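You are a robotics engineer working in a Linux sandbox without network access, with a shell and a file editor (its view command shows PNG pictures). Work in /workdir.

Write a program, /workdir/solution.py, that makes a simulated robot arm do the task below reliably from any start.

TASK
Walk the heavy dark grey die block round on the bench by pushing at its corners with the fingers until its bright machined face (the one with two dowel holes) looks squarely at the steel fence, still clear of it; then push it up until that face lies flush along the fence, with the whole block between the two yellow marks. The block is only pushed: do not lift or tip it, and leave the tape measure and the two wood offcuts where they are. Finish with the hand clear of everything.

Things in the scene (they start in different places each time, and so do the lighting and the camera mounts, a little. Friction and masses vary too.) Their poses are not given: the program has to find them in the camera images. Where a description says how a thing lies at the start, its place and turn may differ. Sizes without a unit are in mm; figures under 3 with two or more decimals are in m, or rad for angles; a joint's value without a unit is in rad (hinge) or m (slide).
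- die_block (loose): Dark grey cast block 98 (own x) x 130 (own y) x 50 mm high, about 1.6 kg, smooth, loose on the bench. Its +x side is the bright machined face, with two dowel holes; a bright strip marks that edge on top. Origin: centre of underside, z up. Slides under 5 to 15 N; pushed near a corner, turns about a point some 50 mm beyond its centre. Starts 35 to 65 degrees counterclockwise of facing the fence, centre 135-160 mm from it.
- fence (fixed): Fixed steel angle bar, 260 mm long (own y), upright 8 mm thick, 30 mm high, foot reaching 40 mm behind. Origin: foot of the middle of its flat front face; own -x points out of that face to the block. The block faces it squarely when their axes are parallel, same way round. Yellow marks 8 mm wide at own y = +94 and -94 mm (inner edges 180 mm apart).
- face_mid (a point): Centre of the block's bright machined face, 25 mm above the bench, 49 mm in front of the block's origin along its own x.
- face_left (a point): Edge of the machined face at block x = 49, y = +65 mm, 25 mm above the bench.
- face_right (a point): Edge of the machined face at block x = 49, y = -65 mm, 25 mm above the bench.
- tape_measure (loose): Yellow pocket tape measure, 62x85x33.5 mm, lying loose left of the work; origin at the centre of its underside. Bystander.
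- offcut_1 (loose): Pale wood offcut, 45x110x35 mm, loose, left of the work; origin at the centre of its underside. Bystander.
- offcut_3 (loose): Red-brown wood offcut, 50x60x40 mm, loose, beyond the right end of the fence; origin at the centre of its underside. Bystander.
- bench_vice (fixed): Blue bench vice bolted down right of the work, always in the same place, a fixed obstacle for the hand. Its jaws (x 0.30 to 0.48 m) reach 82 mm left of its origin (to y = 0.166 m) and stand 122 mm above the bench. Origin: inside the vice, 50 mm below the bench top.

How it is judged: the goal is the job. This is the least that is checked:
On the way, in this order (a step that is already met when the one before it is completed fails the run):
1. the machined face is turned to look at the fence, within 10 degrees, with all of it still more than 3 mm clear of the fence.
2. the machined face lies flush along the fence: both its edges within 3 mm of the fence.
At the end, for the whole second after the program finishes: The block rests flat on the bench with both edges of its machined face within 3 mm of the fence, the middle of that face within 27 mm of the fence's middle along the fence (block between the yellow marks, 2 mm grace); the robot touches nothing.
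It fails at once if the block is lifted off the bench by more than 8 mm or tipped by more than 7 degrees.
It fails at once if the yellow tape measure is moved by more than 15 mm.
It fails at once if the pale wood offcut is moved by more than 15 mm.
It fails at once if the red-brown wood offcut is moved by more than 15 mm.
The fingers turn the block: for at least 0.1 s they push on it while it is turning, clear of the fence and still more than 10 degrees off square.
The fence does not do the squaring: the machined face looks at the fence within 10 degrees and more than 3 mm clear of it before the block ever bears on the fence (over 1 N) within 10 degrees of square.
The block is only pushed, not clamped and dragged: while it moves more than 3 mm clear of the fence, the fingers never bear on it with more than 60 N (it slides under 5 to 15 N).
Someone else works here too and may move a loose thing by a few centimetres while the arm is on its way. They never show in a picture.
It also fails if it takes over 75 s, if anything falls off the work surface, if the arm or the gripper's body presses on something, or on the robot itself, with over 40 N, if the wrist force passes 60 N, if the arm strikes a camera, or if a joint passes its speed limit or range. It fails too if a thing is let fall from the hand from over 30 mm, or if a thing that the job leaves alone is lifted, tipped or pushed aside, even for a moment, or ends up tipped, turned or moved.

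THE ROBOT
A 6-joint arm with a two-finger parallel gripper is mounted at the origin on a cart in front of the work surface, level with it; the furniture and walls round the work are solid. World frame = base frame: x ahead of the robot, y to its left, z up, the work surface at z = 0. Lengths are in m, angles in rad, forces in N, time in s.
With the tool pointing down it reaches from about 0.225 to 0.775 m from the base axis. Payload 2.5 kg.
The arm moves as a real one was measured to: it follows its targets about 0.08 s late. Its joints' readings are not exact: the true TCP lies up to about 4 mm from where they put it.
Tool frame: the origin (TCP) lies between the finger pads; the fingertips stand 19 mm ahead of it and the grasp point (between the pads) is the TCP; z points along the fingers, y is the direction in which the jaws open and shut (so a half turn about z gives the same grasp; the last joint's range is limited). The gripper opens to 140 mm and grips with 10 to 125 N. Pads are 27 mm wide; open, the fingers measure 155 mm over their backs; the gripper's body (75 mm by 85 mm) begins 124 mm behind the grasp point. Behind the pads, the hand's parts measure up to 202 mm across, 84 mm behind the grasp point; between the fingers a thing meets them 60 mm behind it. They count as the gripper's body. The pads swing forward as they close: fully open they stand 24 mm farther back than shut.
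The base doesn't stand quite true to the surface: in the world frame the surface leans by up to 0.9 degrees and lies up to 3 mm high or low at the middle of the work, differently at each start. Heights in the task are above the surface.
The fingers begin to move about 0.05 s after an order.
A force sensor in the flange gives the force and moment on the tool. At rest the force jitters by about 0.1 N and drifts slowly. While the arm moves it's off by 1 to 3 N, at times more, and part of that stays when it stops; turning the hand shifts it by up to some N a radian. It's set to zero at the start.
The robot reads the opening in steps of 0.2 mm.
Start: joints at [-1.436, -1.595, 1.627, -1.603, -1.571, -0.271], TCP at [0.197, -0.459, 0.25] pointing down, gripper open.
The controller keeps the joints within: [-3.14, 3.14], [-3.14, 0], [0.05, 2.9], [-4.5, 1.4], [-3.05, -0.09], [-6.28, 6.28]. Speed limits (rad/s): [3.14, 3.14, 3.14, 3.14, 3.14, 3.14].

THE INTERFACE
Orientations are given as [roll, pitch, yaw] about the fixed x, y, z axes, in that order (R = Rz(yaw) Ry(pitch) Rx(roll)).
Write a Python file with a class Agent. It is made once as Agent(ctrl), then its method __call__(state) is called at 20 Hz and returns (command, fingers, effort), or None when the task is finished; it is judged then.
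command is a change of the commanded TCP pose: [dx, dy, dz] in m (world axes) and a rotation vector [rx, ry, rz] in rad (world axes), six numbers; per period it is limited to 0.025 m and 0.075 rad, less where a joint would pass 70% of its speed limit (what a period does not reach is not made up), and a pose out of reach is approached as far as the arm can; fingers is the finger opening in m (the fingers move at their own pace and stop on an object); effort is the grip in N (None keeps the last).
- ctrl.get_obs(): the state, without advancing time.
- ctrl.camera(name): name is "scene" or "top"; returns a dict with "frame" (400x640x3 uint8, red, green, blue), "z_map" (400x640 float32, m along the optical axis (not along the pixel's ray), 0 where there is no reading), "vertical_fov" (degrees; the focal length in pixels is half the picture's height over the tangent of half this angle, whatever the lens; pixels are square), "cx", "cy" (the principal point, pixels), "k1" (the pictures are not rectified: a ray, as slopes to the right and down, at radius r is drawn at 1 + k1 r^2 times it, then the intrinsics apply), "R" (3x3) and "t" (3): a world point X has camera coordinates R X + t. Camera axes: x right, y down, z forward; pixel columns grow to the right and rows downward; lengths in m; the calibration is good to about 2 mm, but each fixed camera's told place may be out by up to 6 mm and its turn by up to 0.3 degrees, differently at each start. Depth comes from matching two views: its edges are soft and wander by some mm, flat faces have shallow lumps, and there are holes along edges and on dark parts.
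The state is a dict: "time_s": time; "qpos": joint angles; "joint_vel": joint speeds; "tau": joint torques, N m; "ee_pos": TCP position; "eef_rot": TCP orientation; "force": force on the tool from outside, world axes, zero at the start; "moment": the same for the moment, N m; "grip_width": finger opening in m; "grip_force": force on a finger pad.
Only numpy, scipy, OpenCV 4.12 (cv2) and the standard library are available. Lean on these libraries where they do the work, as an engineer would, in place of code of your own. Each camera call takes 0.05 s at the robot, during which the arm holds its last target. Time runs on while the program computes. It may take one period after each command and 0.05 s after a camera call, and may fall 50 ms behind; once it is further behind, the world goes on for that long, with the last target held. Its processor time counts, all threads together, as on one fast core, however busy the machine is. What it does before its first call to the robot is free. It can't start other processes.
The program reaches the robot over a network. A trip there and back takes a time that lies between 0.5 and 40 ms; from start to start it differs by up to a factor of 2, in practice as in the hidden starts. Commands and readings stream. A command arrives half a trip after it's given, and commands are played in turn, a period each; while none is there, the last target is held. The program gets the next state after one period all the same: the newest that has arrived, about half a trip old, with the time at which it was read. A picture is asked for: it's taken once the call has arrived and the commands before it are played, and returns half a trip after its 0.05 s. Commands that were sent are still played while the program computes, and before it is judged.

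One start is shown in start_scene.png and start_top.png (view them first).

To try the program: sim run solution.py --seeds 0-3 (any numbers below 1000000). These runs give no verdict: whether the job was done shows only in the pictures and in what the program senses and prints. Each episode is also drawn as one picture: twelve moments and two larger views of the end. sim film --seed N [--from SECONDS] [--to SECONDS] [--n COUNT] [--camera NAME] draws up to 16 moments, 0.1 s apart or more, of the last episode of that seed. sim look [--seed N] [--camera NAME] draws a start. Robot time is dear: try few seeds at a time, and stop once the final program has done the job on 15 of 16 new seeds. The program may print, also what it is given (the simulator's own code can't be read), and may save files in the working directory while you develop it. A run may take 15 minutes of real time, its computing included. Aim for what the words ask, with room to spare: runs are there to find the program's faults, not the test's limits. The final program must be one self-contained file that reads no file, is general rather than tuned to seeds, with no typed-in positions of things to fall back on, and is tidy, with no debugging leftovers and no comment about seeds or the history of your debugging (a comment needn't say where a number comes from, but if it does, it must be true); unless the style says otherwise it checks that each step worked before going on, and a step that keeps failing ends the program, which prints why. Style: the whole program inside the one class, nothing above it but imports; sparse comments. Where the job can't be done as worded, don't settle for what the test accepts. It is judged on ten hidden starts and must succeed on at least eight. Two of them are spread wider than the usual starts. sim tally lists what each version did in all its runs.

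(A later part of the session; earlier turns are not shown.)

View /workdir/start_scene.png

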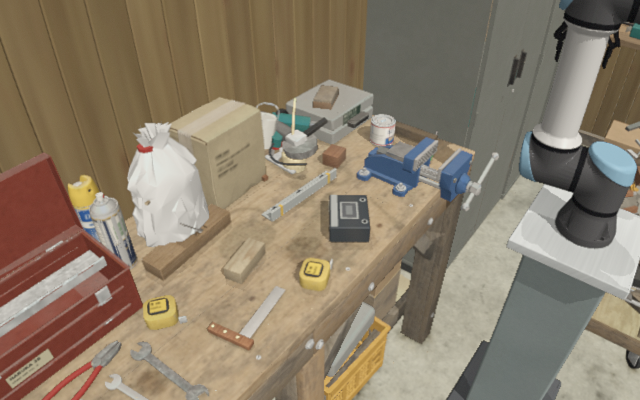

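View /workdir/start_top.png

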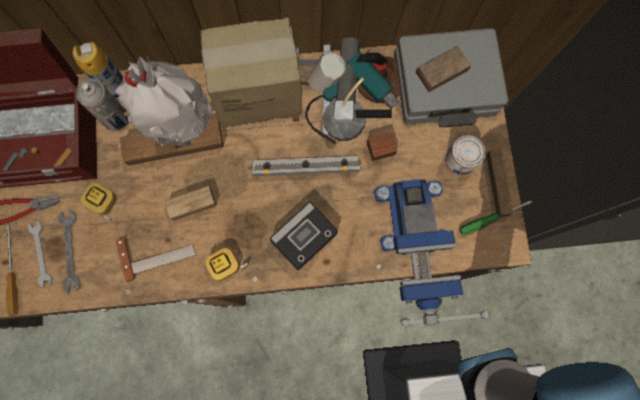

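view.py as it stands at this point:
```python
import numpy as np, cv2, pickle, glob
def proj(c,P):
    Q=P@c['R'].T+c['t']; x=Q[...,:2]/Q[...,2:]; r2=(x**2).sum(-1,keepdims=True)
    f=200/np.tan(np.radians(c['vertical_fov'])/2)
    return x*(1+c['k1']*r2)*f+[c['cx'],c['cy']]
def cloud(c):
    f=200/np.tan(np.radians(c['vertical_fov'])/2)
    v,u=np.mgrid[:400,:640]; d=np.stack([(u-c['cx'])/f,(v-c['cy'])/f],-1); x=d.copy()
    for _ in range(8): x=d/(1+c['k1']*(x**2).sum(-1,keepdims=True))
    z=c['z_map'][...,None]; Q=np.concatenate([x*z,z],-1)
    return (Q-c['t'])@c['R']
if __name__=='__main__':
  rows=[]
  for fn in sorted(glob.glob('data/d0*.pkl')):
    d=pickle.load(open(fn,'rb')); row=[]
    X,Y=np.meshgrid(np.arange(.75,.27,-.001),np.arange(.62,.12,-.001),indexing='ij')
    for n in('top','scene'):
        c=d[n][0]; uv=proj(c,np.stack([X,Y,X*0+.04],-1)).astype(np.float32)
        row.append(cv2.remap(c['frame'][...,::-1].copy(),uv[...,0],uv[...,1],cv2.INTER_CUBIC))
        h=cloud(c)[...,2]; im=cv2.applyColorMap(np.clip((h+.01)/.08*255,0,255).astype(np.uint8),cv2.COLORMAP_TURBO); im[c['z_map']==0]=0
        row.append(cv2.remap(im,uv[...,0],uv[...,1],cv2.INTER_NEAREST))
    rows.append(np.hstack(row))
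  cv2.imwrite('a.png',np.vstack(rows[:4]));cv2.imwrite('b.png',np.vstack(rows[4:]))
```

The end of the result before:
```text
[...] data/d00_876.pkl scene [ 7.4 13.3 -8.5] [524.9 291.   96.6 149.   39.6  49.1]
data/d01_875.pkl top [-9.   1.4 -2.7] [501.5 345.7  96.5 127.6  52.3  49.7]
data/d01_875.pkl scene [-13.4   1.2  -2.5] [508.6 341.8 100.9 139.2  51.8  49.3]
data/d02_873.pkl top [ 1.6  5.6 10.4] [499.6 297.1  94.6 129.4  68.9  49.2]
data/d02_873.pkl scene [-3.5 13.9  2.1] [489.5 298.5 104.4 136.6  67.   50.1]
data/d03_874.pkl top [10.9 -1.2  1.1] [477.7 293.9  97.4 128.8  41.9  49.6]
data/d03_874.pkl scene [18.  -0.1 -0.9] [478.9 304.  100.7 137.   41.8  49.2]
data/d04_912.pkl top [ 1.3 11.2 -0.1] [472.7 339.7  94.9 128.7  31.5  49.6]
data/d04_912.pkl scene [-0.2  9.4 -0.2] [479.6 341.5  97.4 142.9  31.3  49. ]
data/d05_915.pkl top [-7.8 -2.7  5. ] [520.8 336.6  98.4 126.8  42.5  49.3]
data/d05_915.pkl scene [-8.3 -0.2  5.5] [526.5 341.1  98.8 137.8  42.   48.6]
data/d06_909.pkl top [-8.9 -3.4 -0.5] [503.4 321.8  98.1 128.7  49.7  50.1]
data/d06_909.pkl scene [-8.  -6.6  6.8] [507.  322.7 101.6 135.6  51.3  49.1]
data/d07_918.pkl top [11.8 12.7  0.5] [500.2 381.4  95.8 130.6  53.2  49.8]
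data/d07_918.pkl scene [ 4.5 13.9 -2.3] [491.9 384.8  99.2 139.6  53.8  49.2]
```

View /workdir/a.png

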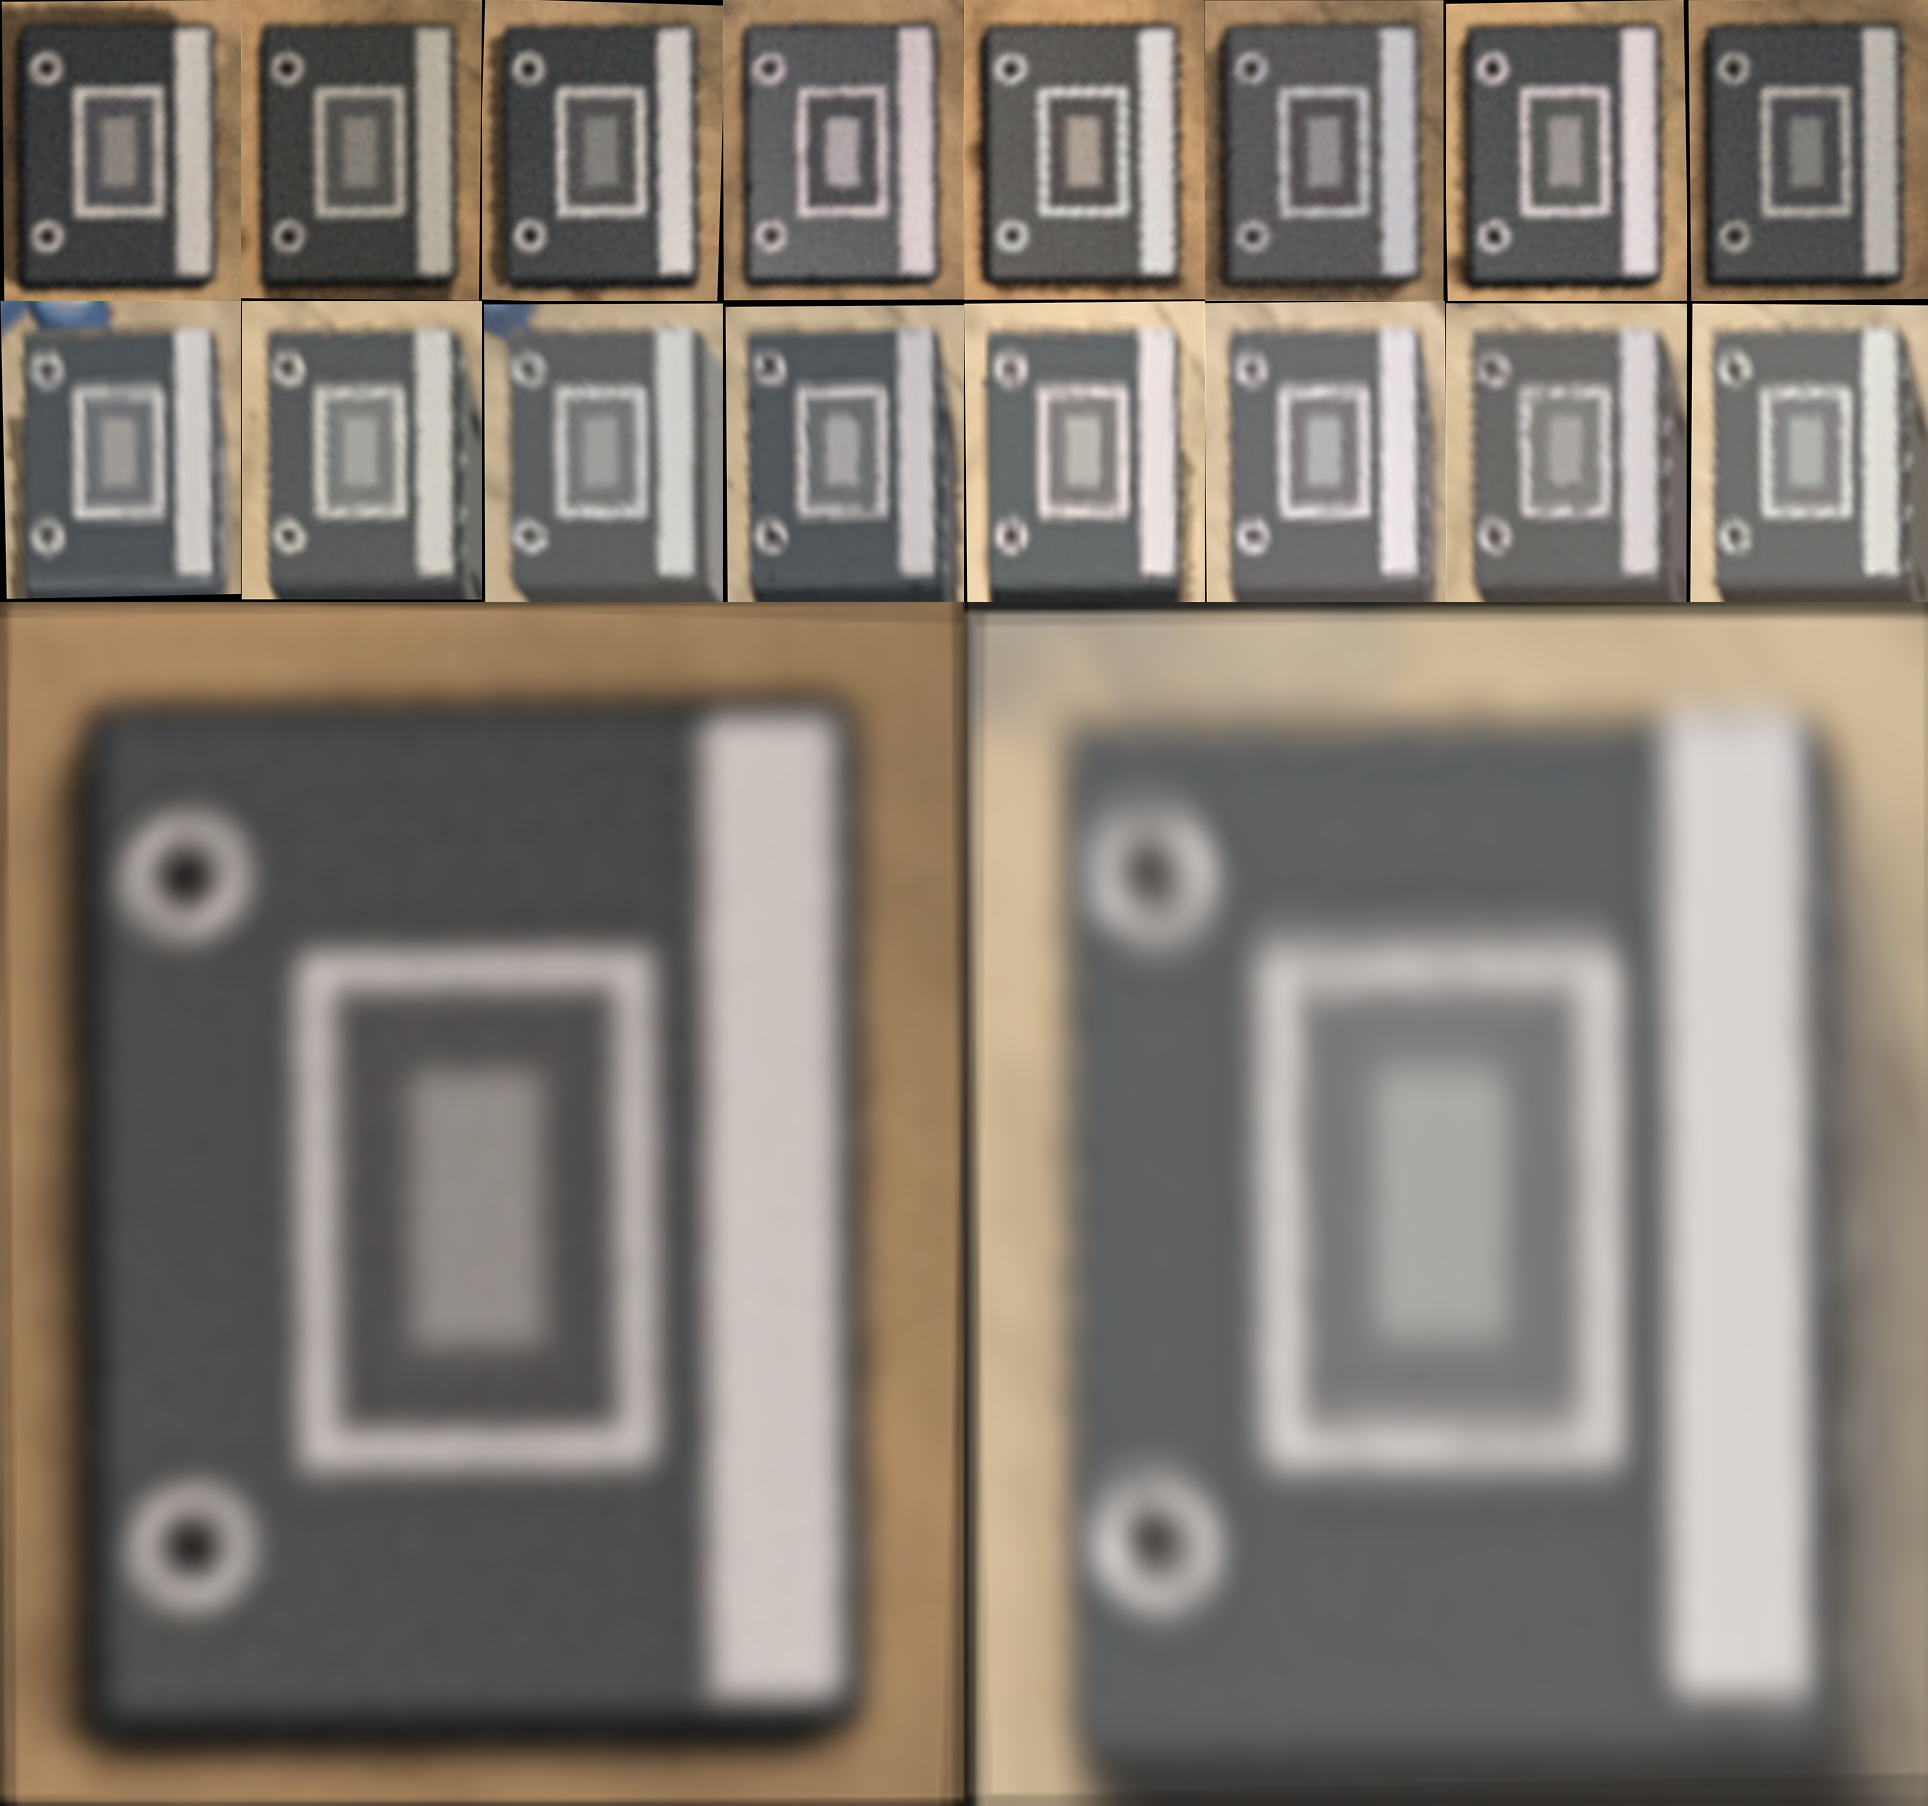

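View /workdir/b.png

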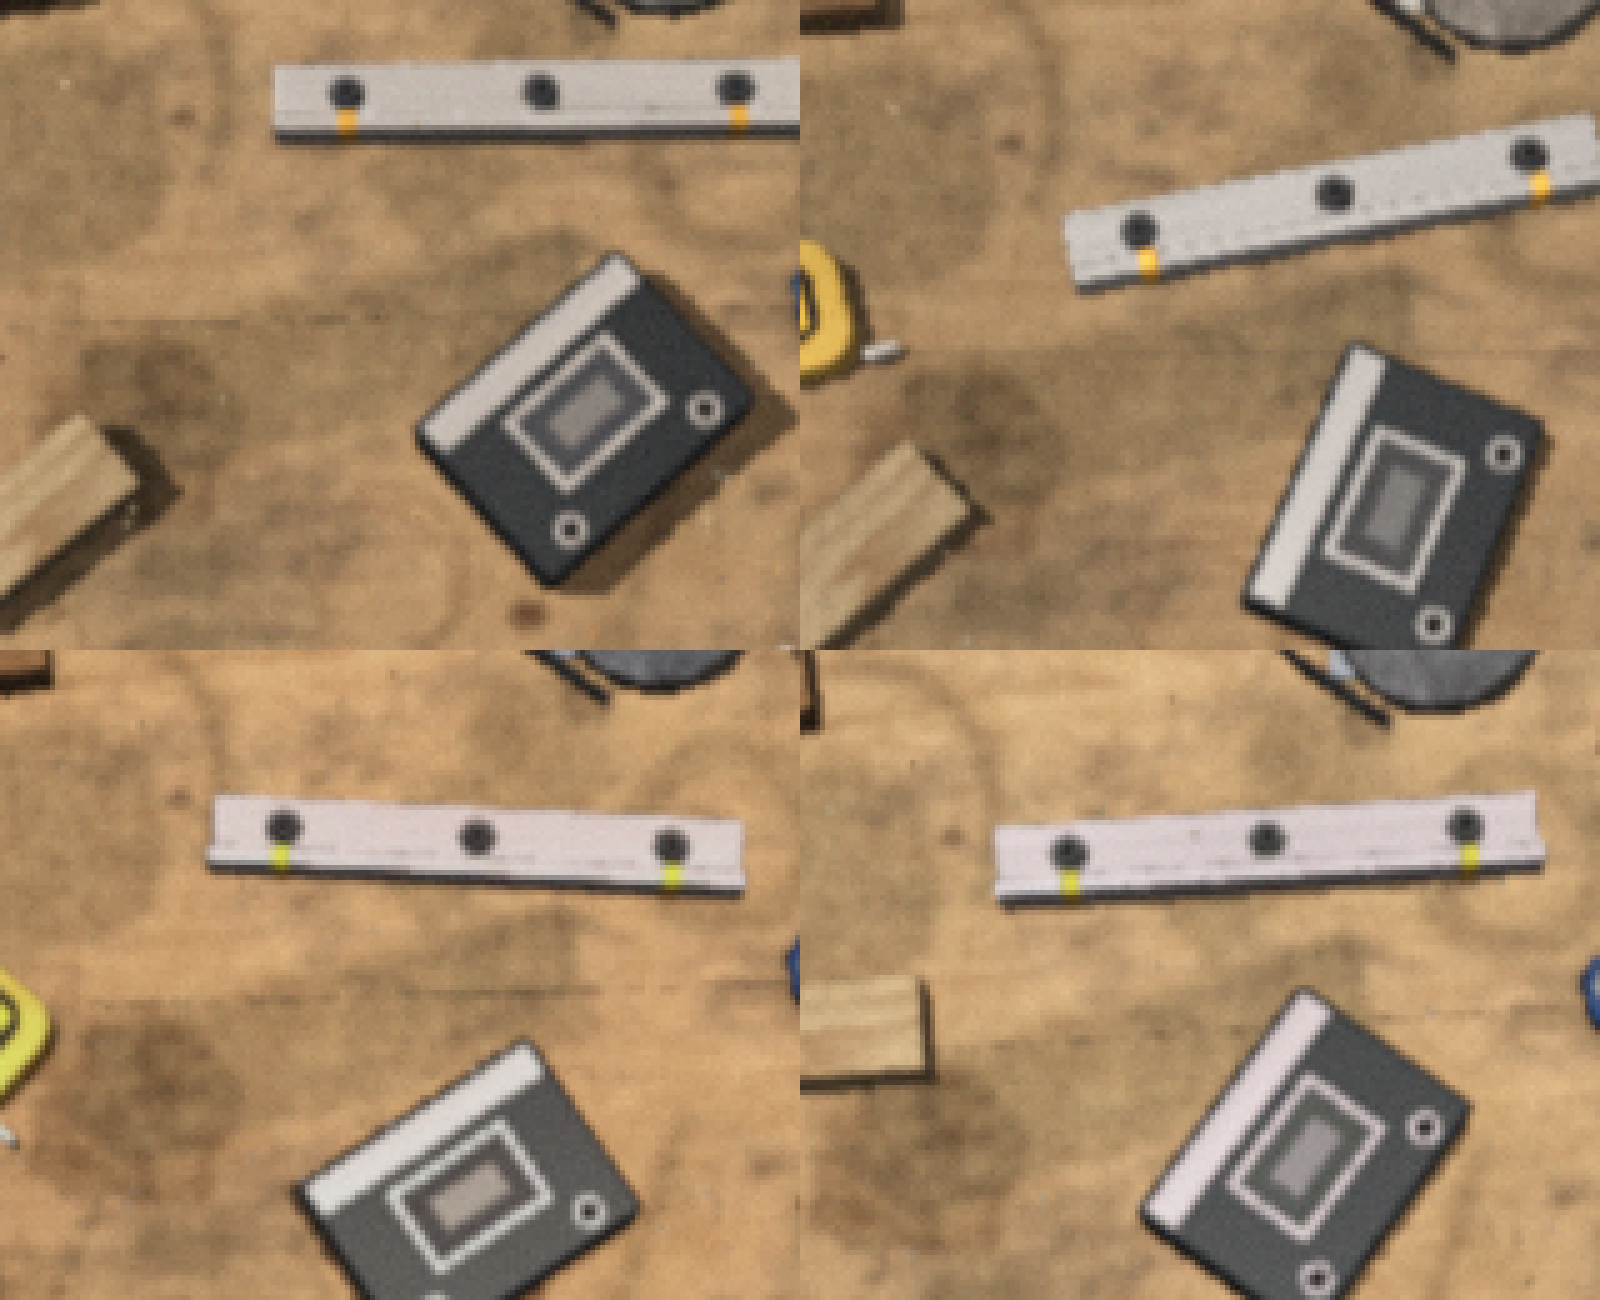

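```bash
cd /workdir; cat > solution.py <<'E'
import cv2
import numpy as np
from scipy import ndimage
from scipy.optimize import least_squares
from scipy.spatial.transform import Rotation


class Agent:
    """Turns the die block by corner pushes, then pushes it flush against the fence.

    Planar poses are (x, y, angle). Unless named otherwise they are in the fence's frame,
    where the goal is (-HALF[0], 0, 0).
    """

    class Stop(Exception):
        pass

    DT = 0.05
    DEADLINE = 68.0
    CAMERAS = ("top", "scene")

    HALF = np.array([0.049, 0.065])
    HEIGHT = 0.050
    FENCE_HALF, FENCE_HEIGHT, MARK = 0.130, 0.030, 0.094
    NORMALS = {"rear": (1, 0), "left": (0, -1), "right": (0, 1), "front": (-1, 0)}  # inward
    FRICTION_RADIUS = 0.050  # friction torque over friction force
    SQUARE = np.radians(3.0)

    PAD = 0.0135  # half the pad's width; pushes run along the tool's x axis
    SPREAD = 0.040  # opening for straight pushes
    INSET = 0.014  # from the corner to the middle of the shut fingers
    STANDOFF = 0.016
    SLANT = 0.25  # steepest sideways slope of a straight push
    PUSH_Z, HOVER_Z = 0.040, 0.110

    TALL = 0.068  # anything higher is the arm or a fixed obstacle
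    PIXEL = 0.0015
    CELL, MAP_ORIGIN, MAP_SIZE = 0.004, np.array([-0.40, -0.40]), (140, 200)

    def __init__(self, ctrl):
        cv2.setNumThreads(1)
        self.ctrl = ctrl
        self.state = ctrl.get_obs()
        self.target = self.tool_pose()
        self.opening = 0.0
        self.rays, self.frames = {}, {}
        self.make_template()
        self.job = self.run()

    def __call__(self, state):
        self.state = state
        return next(self.job, None)

    # The job

    def run(self):
        try:
            self.survey()
            yield from self.travel()
            yield from self.work()
        except self.Stop as reason:
            print(f"Stopped: {reason}")
            yield from self.rise()
        yield from self.wait(0.3)

    def work(self):
        failures = 0
        seated = False
        while True:
            self.look(wide=True)
            gaps = self.gaps(self.block)
            if seated and gaps.max() < 0.002 and abs(self.block[1]) < 0.020:
                print(f"Done: gaps {gaps[0] * 1e3:.1f} and {gaps[1] * 1e3:.1f} mm, "
                      f"{self.block[1] * 1e3:.1f} mm off the fence's middle")
                return
            if failures >= 4:
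                raise self.Stop("the pushes keep failing")
            kind, face, goal = self.plan()
            failures += seated
            seated = False
            if not (yield from self.engage(kind, face, goal)):
                failures += 1
                continue
            if kind == "turn":
                worked = yield from self.turn(face, goal)
            elif kind == "shift":
                worked = yield from self.shift(face, goal)
            else:
                worked = seated = yield from self.seat()
            if not worked:
                print(f"The {kind} push on the {face} face fell short")
                failures += 1
            yield from self.rise()

    def engage(self, kind, face, goal):
        """Puts the fingers down beside the face. False if something is in the way."""
        point = self.contact(kind, face, goal, self.block)
        self.opening = 0.0 if kind == "turn" else self.SPREAD
        for _ in range(3):
            seen = self.block
            hand = self.hand_pose(seen, face, point, self.STANDOFF)
            yield from self.move(self.to_robot(hand, self.HOVER_Z), 0.25)
            yield from self.wait(0.15)
            self.look(wide=True)
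            if np.linalg.norm(self.corners(self.block) - self.corners(seen), axis=1).max() < 0.005:
                break
        else:
            return False
        if self.hand_clearance(hand[None], self.opening) < 0.004:
            return False
        self.zero_force()
        if not (yield from self.move(self.to_robot(hand, self.PUSH_Z), 0.07, limit=12.0)):
            print("The fingers met something on the way down")
            yield from self.rise(back=0.0)
            return False
        yield from self.wait(0.15)
        self.zero_force()
        return True

    def turn(self, face, goal):
        """Pushes by a corner in short strokes, looking after each, until the angle is goal."""
        point = self.contact("turn", face, goal, self.block)
        normal = np.array(self.NORMALS[face], float)
        along = np.array([-normal[1], normal[0]])
        twist = self.twist(face, point)
        slide = twist[:2] + twist[2] * np.array([-point[1], point[0]])
        rate = abs(twist[2]) / np.linalg.norm(slide)
        slide /= np.linalg.norm(slide)
        if not (yield from self.touch()):
            return False
        stalled = 0
        while stalled < 3:
            before = self.block
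            left = (goal - before[2]) * np.sign(twist[2])
            if left < np.radians(0.8):
                return True
            stroke = np.clip(0.75 * left / rate, 0.002, 0.013)
            ahead = self.advance(before, twist, stroke * rate / abs(twist[2]))
            if self.gaps(ahead).min() < min(0.006, self.gaps(before).min()):
                return False
            hand = self.hand()
            slip = (self.inside(before, hand[:2]) - point) @ along
            step = stroke * slide - np.clip(0.5 * slip, -0.003, 0.003) * along
            hand[:2] += self.rot((before[2] + ahead[2]) / 2) @ step
            hand[2] = ahead[2] + np.arctan2(normal[1], normal[0])
            if min(self.hand_clearance(hand[None], 0.0), self.block_clearance(ahead[None])) < 0.002:
                return False
            if not (yield from self.move(self.to_robot(hand, self.PUSH_Z), 0.04, limit=32.0)):
                return False
            yield from self.wait(0.1)
            self.look(guess=ahead)
            turned = (self.block[2] - before[2]) * np.sign(twist[2])
            stalled = stalled + 1 if turned < 0.2 * stroke * rate else 0
        return False

    def shift(self, face, goal):
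        """Pushes a side face with both fingers until the block's y is goal."""
        if not (yield from self.touch()):
            return False
        sense = self.NORMALS[face][1]
        for _ in range(12):
            left = (goal - self.block[1]) * sense
            if left < 0.002:
                return True
            if not (yield from self.carry(np.array([0.0, sense * min(left, 0.02)]), sense * np.pi / 2)):
                return False
        return False

    def seat(self):
        """Pushes the rear face with both fingers until the fence stops the block."""
        if not (yield from self.touch()):
            return False
        for _ in range(12):
            gaps = self.gaps(self.block)
            if gaps.min() < 0.006:
                break
            stroke = min(gaps.min() - 0.004, 0.02)
            slope = np.clip(-self.block[1] / (gaps.min() - 0.004), -self.SLANT, self.SLANT)
            if not (yield from self.carry(stroke * np.array([1.0, slope]), 0.0)):
                return False
            if abs(self.block[2]) > 2 * self.SQUARE:
                return False
        else:
            return False
        hand = self.hand()
        limit = np.clip(self.push_force() + 15.0, 25.0, 32.0)
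        return (yield from self.feel(0.004, gaps.max() + 0.008, limit))

    def carry(self, step, heading):
        hand = np.append(self.hand()[:2] + step, heading)
        if not (yield from self.move(self.to_robot(hand, self.PUSH_Z), 0.035, limit=32.0)):
            return False
        yield from self.wait(0.1)
        self.look(guess=self.block + np.append(step, 0.0))
        return True

    def touch(self):
        met = yield from self.feel(0.02, self.STANDOFF + 0.018, 3.5)
        yield from self.wait(0.1)
        self.look()
        return met

    # Planning

    def plan(self):
        """The first push of the cheapest sequence of turns, a shift and the push to the fence."""
        angle = self.block[2]
        options = [[]]
        if abs(angle) > self.SQUARE:
            stops = np.sign(angle) * np.arange(0.12, abs(angle) - 0.1, 0.1)
            options = [[("turn", a, 0.0)] for a in self.NORMALS]
            options += [[("turn", a, stop), ("turn", b, 0.0)]
                        for a in self.NORMALS for b in self.NORMALS if a != b for stop in stops]
        best, choice = np.inf, None
        for turns in options:
            pose, cost = self.block, 0.0
            for push in turns:
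                pose, extra = self.rehearse(pose, *push)
                cost += extra
                if cost >= best:
                    break
            if cost >= best:
                continue
            endings = [[("seat", "rear", 0.0)]]
            if abs(pose[1]) > 0.010:
                endings.append([("shift", "left" if pose[1] > 0 else "right", 0.0)] + endings[0])
            for ending in endings:
                end, total = pose, cost
                for push in ending:
                    end, extra = self.rehearse(end, *push)
                    total += extra
                total += (end[1] / 0.010) ** 2
                if total < best:
                    best, choice = total, (turns + ending)[0]
        if choice is None:
            raise self.Stop("no push has room between the block and the things round it")
        return choice

    def rehearse(self, pose, kind, face, goal):
        """Where a push would leave the block, and its cost."""
        point = self.contact(kind, face, goal, pose)
        share = np.linspace(0, 1, 8)
        if kind == "turn":
            twist = self.twist(face, point)
            path = self.advance(pose, twist, share * (goal - pose[2]) / twist[2])
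        else:
            end = np.array([pose[0], goal, 0.0])
            if kind == "seat":
                reach = self.SLANT * max(self.gaps(pose).min() - 0.008, 0.0)
                end[:2] = -self.HALF[0], pose[1] - np.clip(pose[1], -reach, reach)
            path = pose + share[:, None] * (end - pose)
        hands = np.vstack([self.hand_pose(pose, face, point, self.STANDOFF),
                           self.hand_pose(path, face, point, 0.0)])
        rooms = [self.hand_clearance(hands, 0.0 if kind == "turn" else self.SPREAD),
                 self.block_clearance(path[1:])]
        if kind == "turn" and self.gaps(pose).min() > 0.003:
            rooms.append(self.gaps(path[1:]).min() - 0.003)
        if min(rooms) < 0.005:
            return path[-1], np.inf
        cost = 1.0 + sum((max(0.025 - room, 0.0) / 0.008) ** 2 for room in rooms)
        return path[-1], cost + {"rear": 0.0, "left": 0.2, "right": 0.6, "front": 2.0}[face]

    def contact(self, kind, face, goal, pose):
        """Where the fingers meet the face, in the block's frame."""
        normal = np.array(self.NORMALS[face], float)
        point = -normal * self.HALF
        if kind == "turn":
            along = np.array([-normal[1], normal[0]])
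            point += np.sign(pose[2] - goal) * along * (self.HALF - self.INSET)
        return point

    def twist(self, face, point):
        """The block's motion in its own frame under a corner push (elliptical limit surface)."""
        normal = np.array(self.NORMALS[face], float)
        outward = point - (point @ normal) * normal
        outward /= np.linalg.norm(outward)
        force = normal + 0.15 * outward
        lever = point - 0.006 * outward  # the inner edge of the fingers bears
        return np.append(force, (lever[0] * force[1] - lever[1] * force[0]) / self.FRICTION_RADIUS ** 2)

    def advance(self, pose, twist, amount):
        pivot = np.array([-twist[1], twist[0]]) / twist[2]
        angle = np.asarray(pose[2] + twist[2] * amount)
        place = self.outside(pose, pivot) - self.rot(angle) @ pivot
        return np.concatenate([place, angle[..., None]], -1)

    def hand_pose(self, block, face, point, standoff):
        normal = np.array(self.NORMALS[face], float)
        place = self.outside(block, point - normal * (self.PAD + standoff))
        return np.concatenate([place, block[..., 2:] + np.arctan2(normal[1], normal[0])], -1)

    def hand_clearance(self, poses, opening):
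        fingers = self.outline(poses, self.PAD, opening / 2 + 0.012)
        linkage = self.outline(poses, 0.038, 0.065 + 0.3 * opening)
        return min(self.lookup(self.room_low, fingers).min(), -fingers[..., 0].max(),
                   self.lookup(self.room_tall, linkage).min())

    def block_clearance(self, poses):
        return min(self.lookup(self.room_low, self.outline(poses, *self.HALF)).min(),
                   self.lookup(self.room_edge, poses[:, :2]).min() - 0.035)

    def lookup(self, grid, points):
        index = (points.reshape(-1, 2) - self.MAP_ORIGIN) / self.CELL
        return ndimage.map_coordinates(grid, index.T, order=1, mode="nearest")

    # Plane geometry

    @staticmethod
    def rot(angle):
        c, s = np.cos(angle), np.sin(angle)
        return np.stack([np.stack([c, -s], -1), np.stack([s, c], -1)], -2)

    def outside(self, pose, point):
        return pose[..., :2] + self.rot(pose[..., 2]) @ point

    def inside(self, pose, points):
        return (points - pose[:2]) @ self.rot(pose[2])

    def outline(self, poses, half_x, half_y, count=9):
        run, one = np.linspace(-1, 1, count), np.ones(count)
        rim = np.stack([np.r_[one, -one, run, run] * half_x, np.r_[run, run, one, -one] * half_y])
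        return poses[..., None, :2] + np.swapaxes(self.rot(poses[..., 2]) @ rim, -1, -2)

    def corners(self, pose):
        return self.outline(pose, *self.HALF, count=2)[..., :4, :]

    def gaps(self, pose):
        """Distances from the machined face's right and left edges to the fence."""
        return -self.corners(pose)[..., :2, 0]

    @staticmethod
    def wrap(angle, period=2 * np.pi):
        return (angle + period / 2) % period - period / 2

    # Motion. The target is (x, y, z, yaw) in the robot's frame, with the tool pointing down.

    def tool_pose(self):
        return np.append(self.state["ee_pos"], self.state["eef_rot"][2])

    def to_robot(self, hand, z):
        """The target for a hand pose; a half turn of the hand makes no difference."""
        self.heading = hand[2] + self.fence[2]
        yaw = self.target[3] + self.wrap(self.heading - self.target[3], np.pi)
        if abs(yaw) > 3.5:
            yaw -= np.sign(yaw) * np.pi
        return np.r_[self.outside(self.fence, hand[:2]), z, yaw]

    def hand(self):
        return np.append(self.inside(self.fence, self.target[:2]), self.heading - self.fence[2])

    def forward(self):
        return np.array([np.cos(self.heading), np.sin(self.heading), 0.0, 0.0])

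    def zero_force(self):
        self.bias = np.array(self.state["force"])

    def push_force(self):
        return -(self.state["force"] - self.bias) @ self.forward()[:3]

    def command(self, target):
        change, self.target = target - self.target, target
        return np.r_[change[:3], 0.0, 0.0, change[3]], self.opening, 60.0

    def wait(self, seconds):
        for _ in range(round(seconds / self.DT)):
            yield self.command(self.target)

    def move(self, goal, speed, limit=None):
        """A straight, eased move at this mean speed. False if the force passes the limit."""
        start = self.target
        seconds = max(np.linalg.norm((goal - start)[:3]) / speed, abs(goal[3] - start[3]) / 0.85)
        count = max(int(np.ceil(seconds / self.DT)), 2)
        for share in (1 - np.cos(np.pi * np.arange(1, count + 1) / count)) / 2:
            if limit and np.linalg.norm(self.state["force"] - self.bias) > limit:
                yield self.command(np.append(self.state["ee_pos"], self.target[3]))
                return False
            yield self.command(start + share * (goal - start))
        return True

    def feel(self, speed, distance, force):
        """Creeps forward until the push reaches this force. False if it never does."""
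        for _ in range(int(distance / (speed * self.DT))):
            if self.push_force() > force:
                return True
            yield self.command(self.target + speed * self.DT * self.forward())
        return False

    def rise(self, back=0.010):
        if self.target[2] < self.HOVER_Z - 0.001:
            yield from self.move(self.target - back * self.forward(), 0.05)
            yield from self.move(np.r_[self.target[:2], self.HOVER_Z, self.target[3]], 0.15)
            yield from self.wait(0.15)

    def travel(self):
        """Swings round the base at the start height, then sinks behind the block."""
        goal = self.to_robot(self.hand_pose(self.block, "rear", -self.HALF * [1, 0], 0.03), self.target[2])
        ends = [np.r_[np.hypot(*p[:2]), np.arctan2(p[1], p[0]), p[2:]] for p in (self.target, goal)]
        count = int(max(abs(ends[1][1] - ends[0][1]) / 0.6, abs(goal[3] - self.target[3]) / 0.8, 1.0) / self.DT)
        for share in (1 - np.cos(np.pi * np.arange(1, count + 1) / count)) / 2:
            radius, bearing, z, yaw = ends[0] + share * (ends[1] - ends[0])
            yield self.command(np.array([radius * np.cos(bearing), radius * np.sin(bearing), z, yaw]))
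        yield from self.move(np.r_[goal[:2], self.HOVER_Z, goal[3]], 0.2)
        yield from self.wait(0.3)
        if np.linalg.norm(self.tool_pose()[:3] - self.target[:3]) > 0.003:
            raise self.Stop("the arm did not reach the bench")

    # Vision. Each camera has a frame (axes, origin) that takes bench points to its idea of the world.

    def picture(self, name):
        view = dict(self.ctrl.camera(name), name=name)
        rows, cols = view["z_map"].shape
        focal = rows / 2 / np.tan(np.radians(view["vertical_fov"]) / 2)
        view["K"] = np.array([[focal, 0, view["cx"]], [0, focal, view["cy"]], [0, 0, 1]])
        if name not in self.rays:
            pixels = np.mgrid[:cols, :rows].T.reshape(-1, 1, 2).astype(np.float32)
            slopes = cv2.undistortPoints(pixels, view["K"], np.array([view["k1"], 0, 0, 0]))
            self.rays[name] = np.dstack([slopes.reshape(rows, cols, 2), np.ones((rows, cols), np.float32)])
        return view

    def extrinsics(self, view):
        axes, origin = self.frames.get(view["name"], (np.eye(3), np.zeros(3)))
        return view["R"] @ axes, view["R"] @ origin + view["t"]

    def cloud(self, view):
        """Points for all pixels; z is NaN where there is no reading."""
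        rotation, offset = self.extrinsics(view)
        points = cv2.transform(self.rays[view["name"]] * view["z_map"][..., None],
                               np.c_[rotation.T, -rotation.T @ offset])
        points[view["z_map"] <= 0, 2] = np.nan
        return points

    def sample(self, view, image, places, height):
        """The image where it shows these places at this height."""
        rotation, offset = self.extrinsics(view)
        points = places @ rotation[:, :2].T + height * rotation[:, 2] + offset
        slopes = points[..., :2] / points[..., 2:]
        slopes *= 1 + view["k1"] * (slopes ** 2).sum(-1, keepdims=True)
        pixels = slopes * view["K"][0, 0] + view["K"][:2, 2]
        return cv2.remap(image, pixels.astype(np.float32), None, cv2.INTER_LINEAR)

    def reframe(self, name, pose):
        axes, origin = self.frames[name]
        self.frames[name] = (axes @ Rotation.from_euler("z", pose[2]).as_matrix(),
                             origin + axes[:, :2] @ pose[:2])

    def survey(self):
        """Finds the bench, fence and block, and ties both cameras to the fence."""
        for _ in range(3):
            self.frames = {}
            top, scene = views = [self.picture(name) for name in self.CAMERAS]
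            for view in views:
                self.level(view)
            fence = self.find_fence(top)
            if fence is None:
                continue
            for name in self.CAMERAS:
                self.reframe(name, fence)
            self.block = self.find_block(top)
            other = None if self.block is None else self.match([scene], self.block, 0.03, 0.1)
            if other is not None:
                break
        else:
            raise self.Stop("could not find the fence and the block")
        turn = other[2] - self.block[2]
        self.reframe("scene", np.append(other[:2] - self.rot(turn) @ self.block[:2], turn))
        self.fence = np.mean([np.append(origin[:2], np.arctan2(axes[1, 0], axes[0, 0]))
                              for axes, origin in self.frames.values()], axis=0)
        heights = self.height_map(self.cloud(top).reshape(-1, 3))
        self.tall = ndimage.binary_opening(heights > self.TALL, np.ones((2, 2)))
        self.room_tall = self.room(self.tall)
        self.room_edge = self.room(ndimage.binary_opening(heights < -0.5, np.ones((2, 2)))
                                   if False else self.beyond_edge(top))
        self.low = np.zeros(self.MAP_SIZE, bool)
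        self.update_map([top])

    def level(self, view):
        points = self.cloud(view)[::4, ::4].reshape(-1, 3).astype(float)
        points = points[(abs(points[:, 2]) < 0.02) & (np.hypot(points[:, 0], points[:, 1]) < 0.85)]
        terms = np.c_[points[:, :2], np.ones(len(points))]
        a, b, c = least_squares(lambda w: terms @ w - points[:, 2], np.linalg.lstsq(terms, points[:, 2])[0],
                                loss="cauchy", f_scale=0.002).x
        self.frames[view["name"]] = Rotation.from_rotvec([b, -a, 0]).as_matrix(), np.array([0, 0, c])

    def blobs(self, points, mask):
        """The pose (x across, y along), width and length of each patch of the mask."""
        count, labels, stats, _ = cv2.connectedComponentsWithStats(mask.astype(np.uint8))
        for label in np.flatnonzero(stats[1:, cv2.CC_STAT_AREA] > 150) + 1:
            centre, size, angle = cv2.minAreaRect(points[labels == label][:, :2] * 1000)
            angle = self.wrap(np.radians(angle + 90 * (size[0] > size[1])), np.pi)
            yield np.append(np.array(centre) / 1000, angle), min(size) / 1000, max(size) / 1000

    def find_fence(self, view):
        """A long low ridge with two yellow marks; its pose comes from its top front edge."""
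        points = self.cloud(view)
        colour = view["frame"].astype(np.float32)
        grey = colour.mean(2)
        yellow = (colour[..., :2].min(2) - colour[..., 2]) / (colour.max(2) + 1)
        steel = (np.ptp(colour, axis=2) < 0.22 * colour.max(2))
        ridge = (points[..., 2] > 0.012) & (points[..., 2] < 0.04)
        ridge &= cv2.dilate(steel.astype(np.uint8), np.ones((5, 5), np.uint8)) > 0
        across, along = np.arange(-0.022, 0.022, 0.0005), np.arange(-0.125, 0.1251, 0.001)
        strip = np.stack(np.meshgrid(across, along), -1)
        best, found = 0.12, None
        for pose, width, length in self.blobs(points, ridge):
            if width > 0.07 or not 0.2 < length < 0.34:
                continue
            for _ in range(2):
                places = pose[:2] + strip @ self.rot(pose[2]).T
                rise = ndimage.gaussian_filter(self.sample(view, grey, places, self.FENCE_HEIGHT),
                                               (2, 2), order=(0, 1))
                edge = across[rise.argmax(1)]
                slope, offset = theilslopes(edge[::2], along[::2], method="joint")[:2]
                slope, offset = least_squares(lambda w: w[0] * along + w[1] - edge, [slope, offset],
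                                              loss="cauchy", f_scale=0.0007).x
                pose = np.append(self.outside(pose, [offset, 0]), pose[2] - np.arctan(slope))
            run = np.arange(-0.14, 0.1401, 0.0005)
            places = pose[:2] + np.stack(np.meshgrid([0.003, 0.005], run), -1) @ self.rot(pose[2]).T
            tint = ndimage.gaussian_filter1d(self.sample(view, yellow, places, self.FENCE_HEIGHT).mean(1), 6)
            tint -= ndimage.median_filter(tint, 60)
            pitch = round(2 * self.MARK / 0.0005)
            both = np.sqrt(np.clip(tint[:-pitch], 0, None) * np.clip(tint[pitch:], 0, None))
            if both.max() > best:
                best = both.max()
                found = np.append(self.outside(pose, [0, run[both.argmax()] + self.MARK]), pose[2])
        return found

    def find_block(self, view):
        points = self.cloud(view)
        for pose, width, length in self.blobs(points, abs(points[..., 2] - self.HEIGHT) < 0.01):
            if abs(width - 2 * self.HALF[0]) < 0.025 and abs(length - 2 * self.HALF[1]) < 0.03:
                for flip in (0.0, np.pi):
                    found = self.match([view], np.append(pose[:2], self.wrap(pose[2] + flip)), 0.02, 0.2)
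                    if found is not None:
                        return found
        return None

    def make_template(self):
        """Brightness gradients of the markings on the block's top, drawn in mm."""
        x, y = np.mgrid[-60:60.1:0.25, -75:75.1:0.25]
        shade = np.zeros(x.shape)
        for half_x, half_y, value in ((22.7, 32.7, 1.0), (17.5, 27.5, 0.15), (8.3, 17.7, 0.65)):
            shade[(abs(x) < half_x) & (abs(y) < half_y)] = value
        shade[(x > 28.3) & (x < 46) & (abs(y) < 62)] = 1.0
        ring = np.hypot(x + 36, abs(y) - 42)
        shade[ring < 8.3] = 1.0
        shade[ring < 3.7] = -0.4
        shade = ndimage.gaussian_filter(shade, 8)[::6, ::6]
        places = np.dstack([x, y])[::6, ::6] / 1000
        on_top = (abs(places) < self.HALF - [0.002, 0.006]).all(-1) & (places[..., 0] > -0.044)
        self.marks = np.dstack(np.gradient(shade)).astype(np.float32) * on_top[..., None]
        self.mark_places, self.mark_slopes = places[on_top], self.marks[on_top]

    def hidden(self, points):
        """Pixels on or next to something tall, or in a large hole of the depth map."""
        holes = cv2.morphologyEx(np.isnan(points[..., 2]).astype(np.uint8), cv2.MORPH_OPEN,
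                                 np.ones((3, 3), np.uint8))
        return cv2.dilate(holes | (points[..., 2] > self.TALL), np.ones((7, 7), np.uint8))

    def match(self, views, guess, reach, swing):
        """The block's pose near the guess, from the markings that the views show, or None."""
        half = int((0.085 + reach) / self.PIXEL)
        places = guess[:2] + np.moveaxis(np.mgrid[-half:half + 1, -half:half + 1], 0, -1) * self.PIXEL
        slopes, weight = 0.0, 0.0
        for view in views:
            grey = cv2.cvtColor(view["frame"], cv2.COLOR_RGB2GRAY).astype(np.float32)
            shown = 1 - self.sample(view, self.hidden(self.cloud(view)).astype(np.float32), places, self.HEIGHT)
            shade = np.log(cv2.GaussianBlur(self.sample(view, grey, places, self.HEIGHT), (0, 0), 0.7) + 20)
            slopes = slopes + np.dstack(np.gradient(shade)) * shown[..., None]
            weight = weight + shown
        slopes = (slopes / np.maximum(weight, 1)[..., None]).astype(np.float32)
        shown = np.minimum(weight, 1)

        best, start, side = -np.inf, guess, int(0.08 / self.PIXEL)
        for angle in guess[2] + np.linspace(-swing, swing, 2 * round(swing / 0.05) + 1):
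            warp = np.c_[self.rot(-angle), np.array(self.marks.shape[:2]) // 2 - self.rot(-angle) @ [side, side]]
            marks = cv2.warpAffine(self.marks.transpose(1, 0, 2), warp, (2 * side + 1,) * 2,
                                   flags=cv2.WARP_INVERSE_MAP | cv2.INTER_LINEAR).transpose(1, 0, 2)
            scores = cv2.matchTemplate(slopes, (marks @ self.rot(angle).T).astype(np.float32), cv2.TM_CCORR)
            if scores.max() > best:
                index = np.array(np.unravel_index(scores.argmax(), scores.shape))
                best, start = scores.max(), np.append(places[tuple(index + side)], angle)

        layers = np.dstack([slopes, shown])

        def compare(pose):
            index = (pose[:2] + self.mark_places @ self.rot(pose[2]).T - guess[:2]) / self.PIXEL + half
            x, y, seen = (ndimage.map_coordinates(layers[..., k], index.T, order=1) for k in range(3))
            return (np.c_[x, y] @ self.rot(pose[2])).ravel(), (self.mark_slopes * seen[:, None]).ravel()

        def misfit(w):
            seen, drawn = compare(w[:3])
            return seen - w[3] * drawn

        pose = least_squares(misfit, np.append(start, 0.8), loss="soft_l1", f_scale=0.05,
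                             x_scale=[1e-3, 1e-3, 0.02, 0.3], ftol=1e-4, max_nfev=10).x[:3]
        seen, drawn = compare(pose)
        self.cover = (drawn ** 2).sum() / (self.mark_slopes ** 2).sum()
        self.likeness = seen @ drawn / (np.linalg.norm(seen) * np.linalg.norm(drawn) + 1e-9)
        return pose if self.cover > 0.25 and self.likeness > 0.7 else None

    def look(self, guess=None, wide=False):
        """Updates the block's pose; a wide look also updates the map of things to avoid."""
        if self.state["time_s"] > self.DEADLINE:
            raise self.Stop("out of time")
        guess = self.block if guess is None else guess
        for reach, swing in ((0.015, 0.1), (0.08, 0.5), (0.12, 1.0)):
            views = [self.picture(name) for name in self.CAMERAS]
            found = self.match(views, guess, reach, swing)
            if found is not None:
                self.block = found
                if wide:
                    self.update_map(views)
                return
        raise self.Stop("lost sight of the block")

    def height_map(self, points):
        """The highest point in each cell; -inf where there is none."""
        index = np.rint((points[:, :2] - self.MAP_ORIGIN) / self.CELL).astype(int)
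        keep = ((index >= 0) & (index < self.MAP_SIZE)).all(1) & np.isfinite(points[:, 2])
        heights = np.full(self.MAP_SIZE, -np.inf, np.float32)
        np.maximum.at(heights, tuple(index[keep].T), points[keep, 2])
        return heights

    def cells(self):
        return self.MAP_ORIGIN + np.moveaxis(np.indices(self.MAP_SIZE), 0, -1) * self.CELL

    def beyond_edge(self, view):
        below = (self.cloud(view)[..., 2] < -0.03).astype(np.uint8)
        return ndimage.binary_opening(self.sample(view, below, self.cells(), 0.0), np.ones((3, 3)))

    def room(self, taken):
        return (ndimage.distance_transform_edt(~taken) - 0.5) * self.CELL

    def update_map(self, views):
        """Marks low obstacles other than the block and fence; unseen cells keep their state."""
        cells = self.cells()
        for view in reversed(views):
            points = self.cloud(view)
            heights = self.height_map(points[self.hidden(points) == 0])
            seen = np.isfinite(heights)
            self.low[seen] = heights[seen] > (0.016 if view["name"] == "top" else 0.026)
        self.low &= ~(abs(self.inside(self.block, cells)) < self.HALF + 0.012).all(-1)
        self.low &= ~(abs(cells - [0.015, 0]) < [0.03, self.FENCE_HALF + 0.01]).all(-1)
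        self.room_low = self.room(self.tall | ndimage.binary_opening(self.low, np.ones((2, 2))))
E
python3 - <<'E'
s=open('/workdir/solution.py').read()
s=s.replace("""self.room(ndimage.binary_opening(heights < -0.5, np.ones((2, 2)))
                                   if False else self.beyond_edge(top))""","self.room(self.beyond_edge(top))")
s=s.replace("import Rotation\n","import Rotation\nfrom scipy.stats import theilslopes\n")
open('/workdir/solution.py','w').write(s)
E
cat > off.py <<'E'
import pickle,glob,time,numpy as np,cv2
from solution import Agent
np.set_printoptions(precision=1,suppress=True)
class C:
    def __init__(s,d,k): s.d=d;s.k=k
    def get_obs(s): return s.d['st']
    def camera(s,n): return s.d[n][s.k]
U=np.array([1e3,1e3,57.3]);ims=[]
for fn in sorted(glob.glob('data/d0*.pkl')):
    d=pickle.load(open(fn,'rb'))
    for k in range(2):
        a=Agent(C(d,k)); t=time.process_time(); a.survey(); t1=time.process_time(); b=a.block; a.look(wide=True); t2=time.process_time(); p=a.plan(); t3=time.process_time()
        print(fn,a.fence*U,b*U,a.block*U,'%.2f %.2f'%(a.cover,a.likeness),p,'t %.2f %.2f %.2f'%(t1-t,t2-t1,t3-t2))
    im=np.dstack([a.room_low<0,a.tall,a.room_edge<0]).astype(np.uint8)*200
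    im=cv2.resize(im,None,fx=3,fy=3,interpolation=0)
    cv2.polylines(im,[(((a.corners(a.block)[[0,1,3,2]]-a.MAP_ORIGIN)/a.CELL*3+1)[:,::-1]).astype(np.int32)],True,(255,255,255))
    ims.append(im[::-1,::-1])
cv2.imwrite('a.png',np.vstack([np.hstack(ims[i:i+2]) for i in range(0,8,2)]))
E
OMP_NUM_THREADS=1 python3 off.py
```

View /workdir/a.png

```text
data/d00_876.pkl [666.  304.6  -0.7] [-142.1  -15.8   41. ] [-142.   -15.8   41. ] 1.00 0.96 ('turn', 'rear', 0.0) t 0.62 0.12 0.06
data/d00_876.pkl [666.2 304.7  -0.7] [-142.1  -16.    41. ] [-142.1  -16.    41. ] 1.00 0.96 ('turn', 'rear', 0.0) t 0.62 0.15 0.07
data/d01_875.pkl [655.2 360.9   1. ] [-152.7  -13.9   50.3] [-152.6  -14.    50.3] 1.00 0.97 ('turn', 'rear', 0.0) t 0.74 0.12 0.10
data/d01_875.pkl [655.2 360.9   0.9] [-152.6  -14.    50.4] [-152.5  -14.    50.4] 1.00 0.97 ('turn', 'rear', 0.0) t 0.70 0.13 0.12
data/d02_873.pkl [627.7 316.3  11.2] [-134.2    7.4   55.5] [-134.2    7.3   55.5] 1.00 0.97 ('turn', 'left', np.float64(0.52)) t 0.72 0.13 0.16
data/d02_873.pkl [627.7 316.2  11.2] [-134.1    7.3   55.5] [-134.1    7.2   55.5] 1.00 0.97 ('turn', 'left', np.float64(0.52)) t 0.47 0.12 0.12
data/d03_874.pkl [634.8 305.7   2. ] [-156.7   -2.7   39.7] [-156.7   -2.7   39.7] 1.00 0.97 ('turn', 'rear', 0.0) t 0.54 0.07 0.04
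data/d03_874.pkl [634.8 305.9   2. ] [-156.8   -2.7   39.6] [-156.8   -2.8   39.6] 1.00 0.97 ('turn', 'rear', 0.0) t 0.41 0.06 0.04
data/d04_912.pkl [631.9 332.2  -5. ] [-157.1   -4.9   36.3] [-157.1   -4.9   36.3] 1.00 0.97 ('turn', 'rear', 0.0) t 0.41 0.07 0.04
data/d04_912.pkl [631.8 332.1  -4.9] [-157.2   -4.5   36.3] [-157.1   -4.6   36.3] 1.00 0.97 ('turn', 'rear', 0.0) t 0.44 0.07 0.04
data/d05_915.pkl [657.4 327.1  -2.8] [-134.8    5.2   44.8] [-134.8    5.2   44.8] 1.00 0.97 ('turn', 'rear', 0.0) t 0.37 0.07 0.09
data/d05_915.pkl [657.4 327.   -2.8] [-134.9    5.4   44.8] [-134.8    5.4   44.8] 1.00 0.97 ('turn', 'rear', 0.0) t 0.28 0.07 0.09
data/d06_909.pkl [640.1 327.4  -0. ] [-135.1   -6.2   50.5] [-135.1   -6.2   50.4] 1.00 0.98 ('turn', 'rear', 0.0) t 0.44 0.08 0.07
data/d06_909.pkl [639.9 327.4  -0. ] [-135.    -6.1   50.5] [-135.    -6.1   50.4] 1.00 0.98 ('turn', 'rear', 0.0) t 0.48 0.08 0.08
data/d07_918.pkl [644.4 350.8  -6.2] [-152.    14.8   59.4] [-152.    14.7   59.4] 1.00 0.98 ('turn', 'left', np.float64(0.32)) t 0.34 0.11 0.12
data/d07_918.pkl [644.4 350.6  -6.3] [-151.9   14.9   59.4] [-151.9   14.8   59.4] 1.00 0.98 ('turn', 'left', np.float64(0.32)) t 0.31 0.10 0.15
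```

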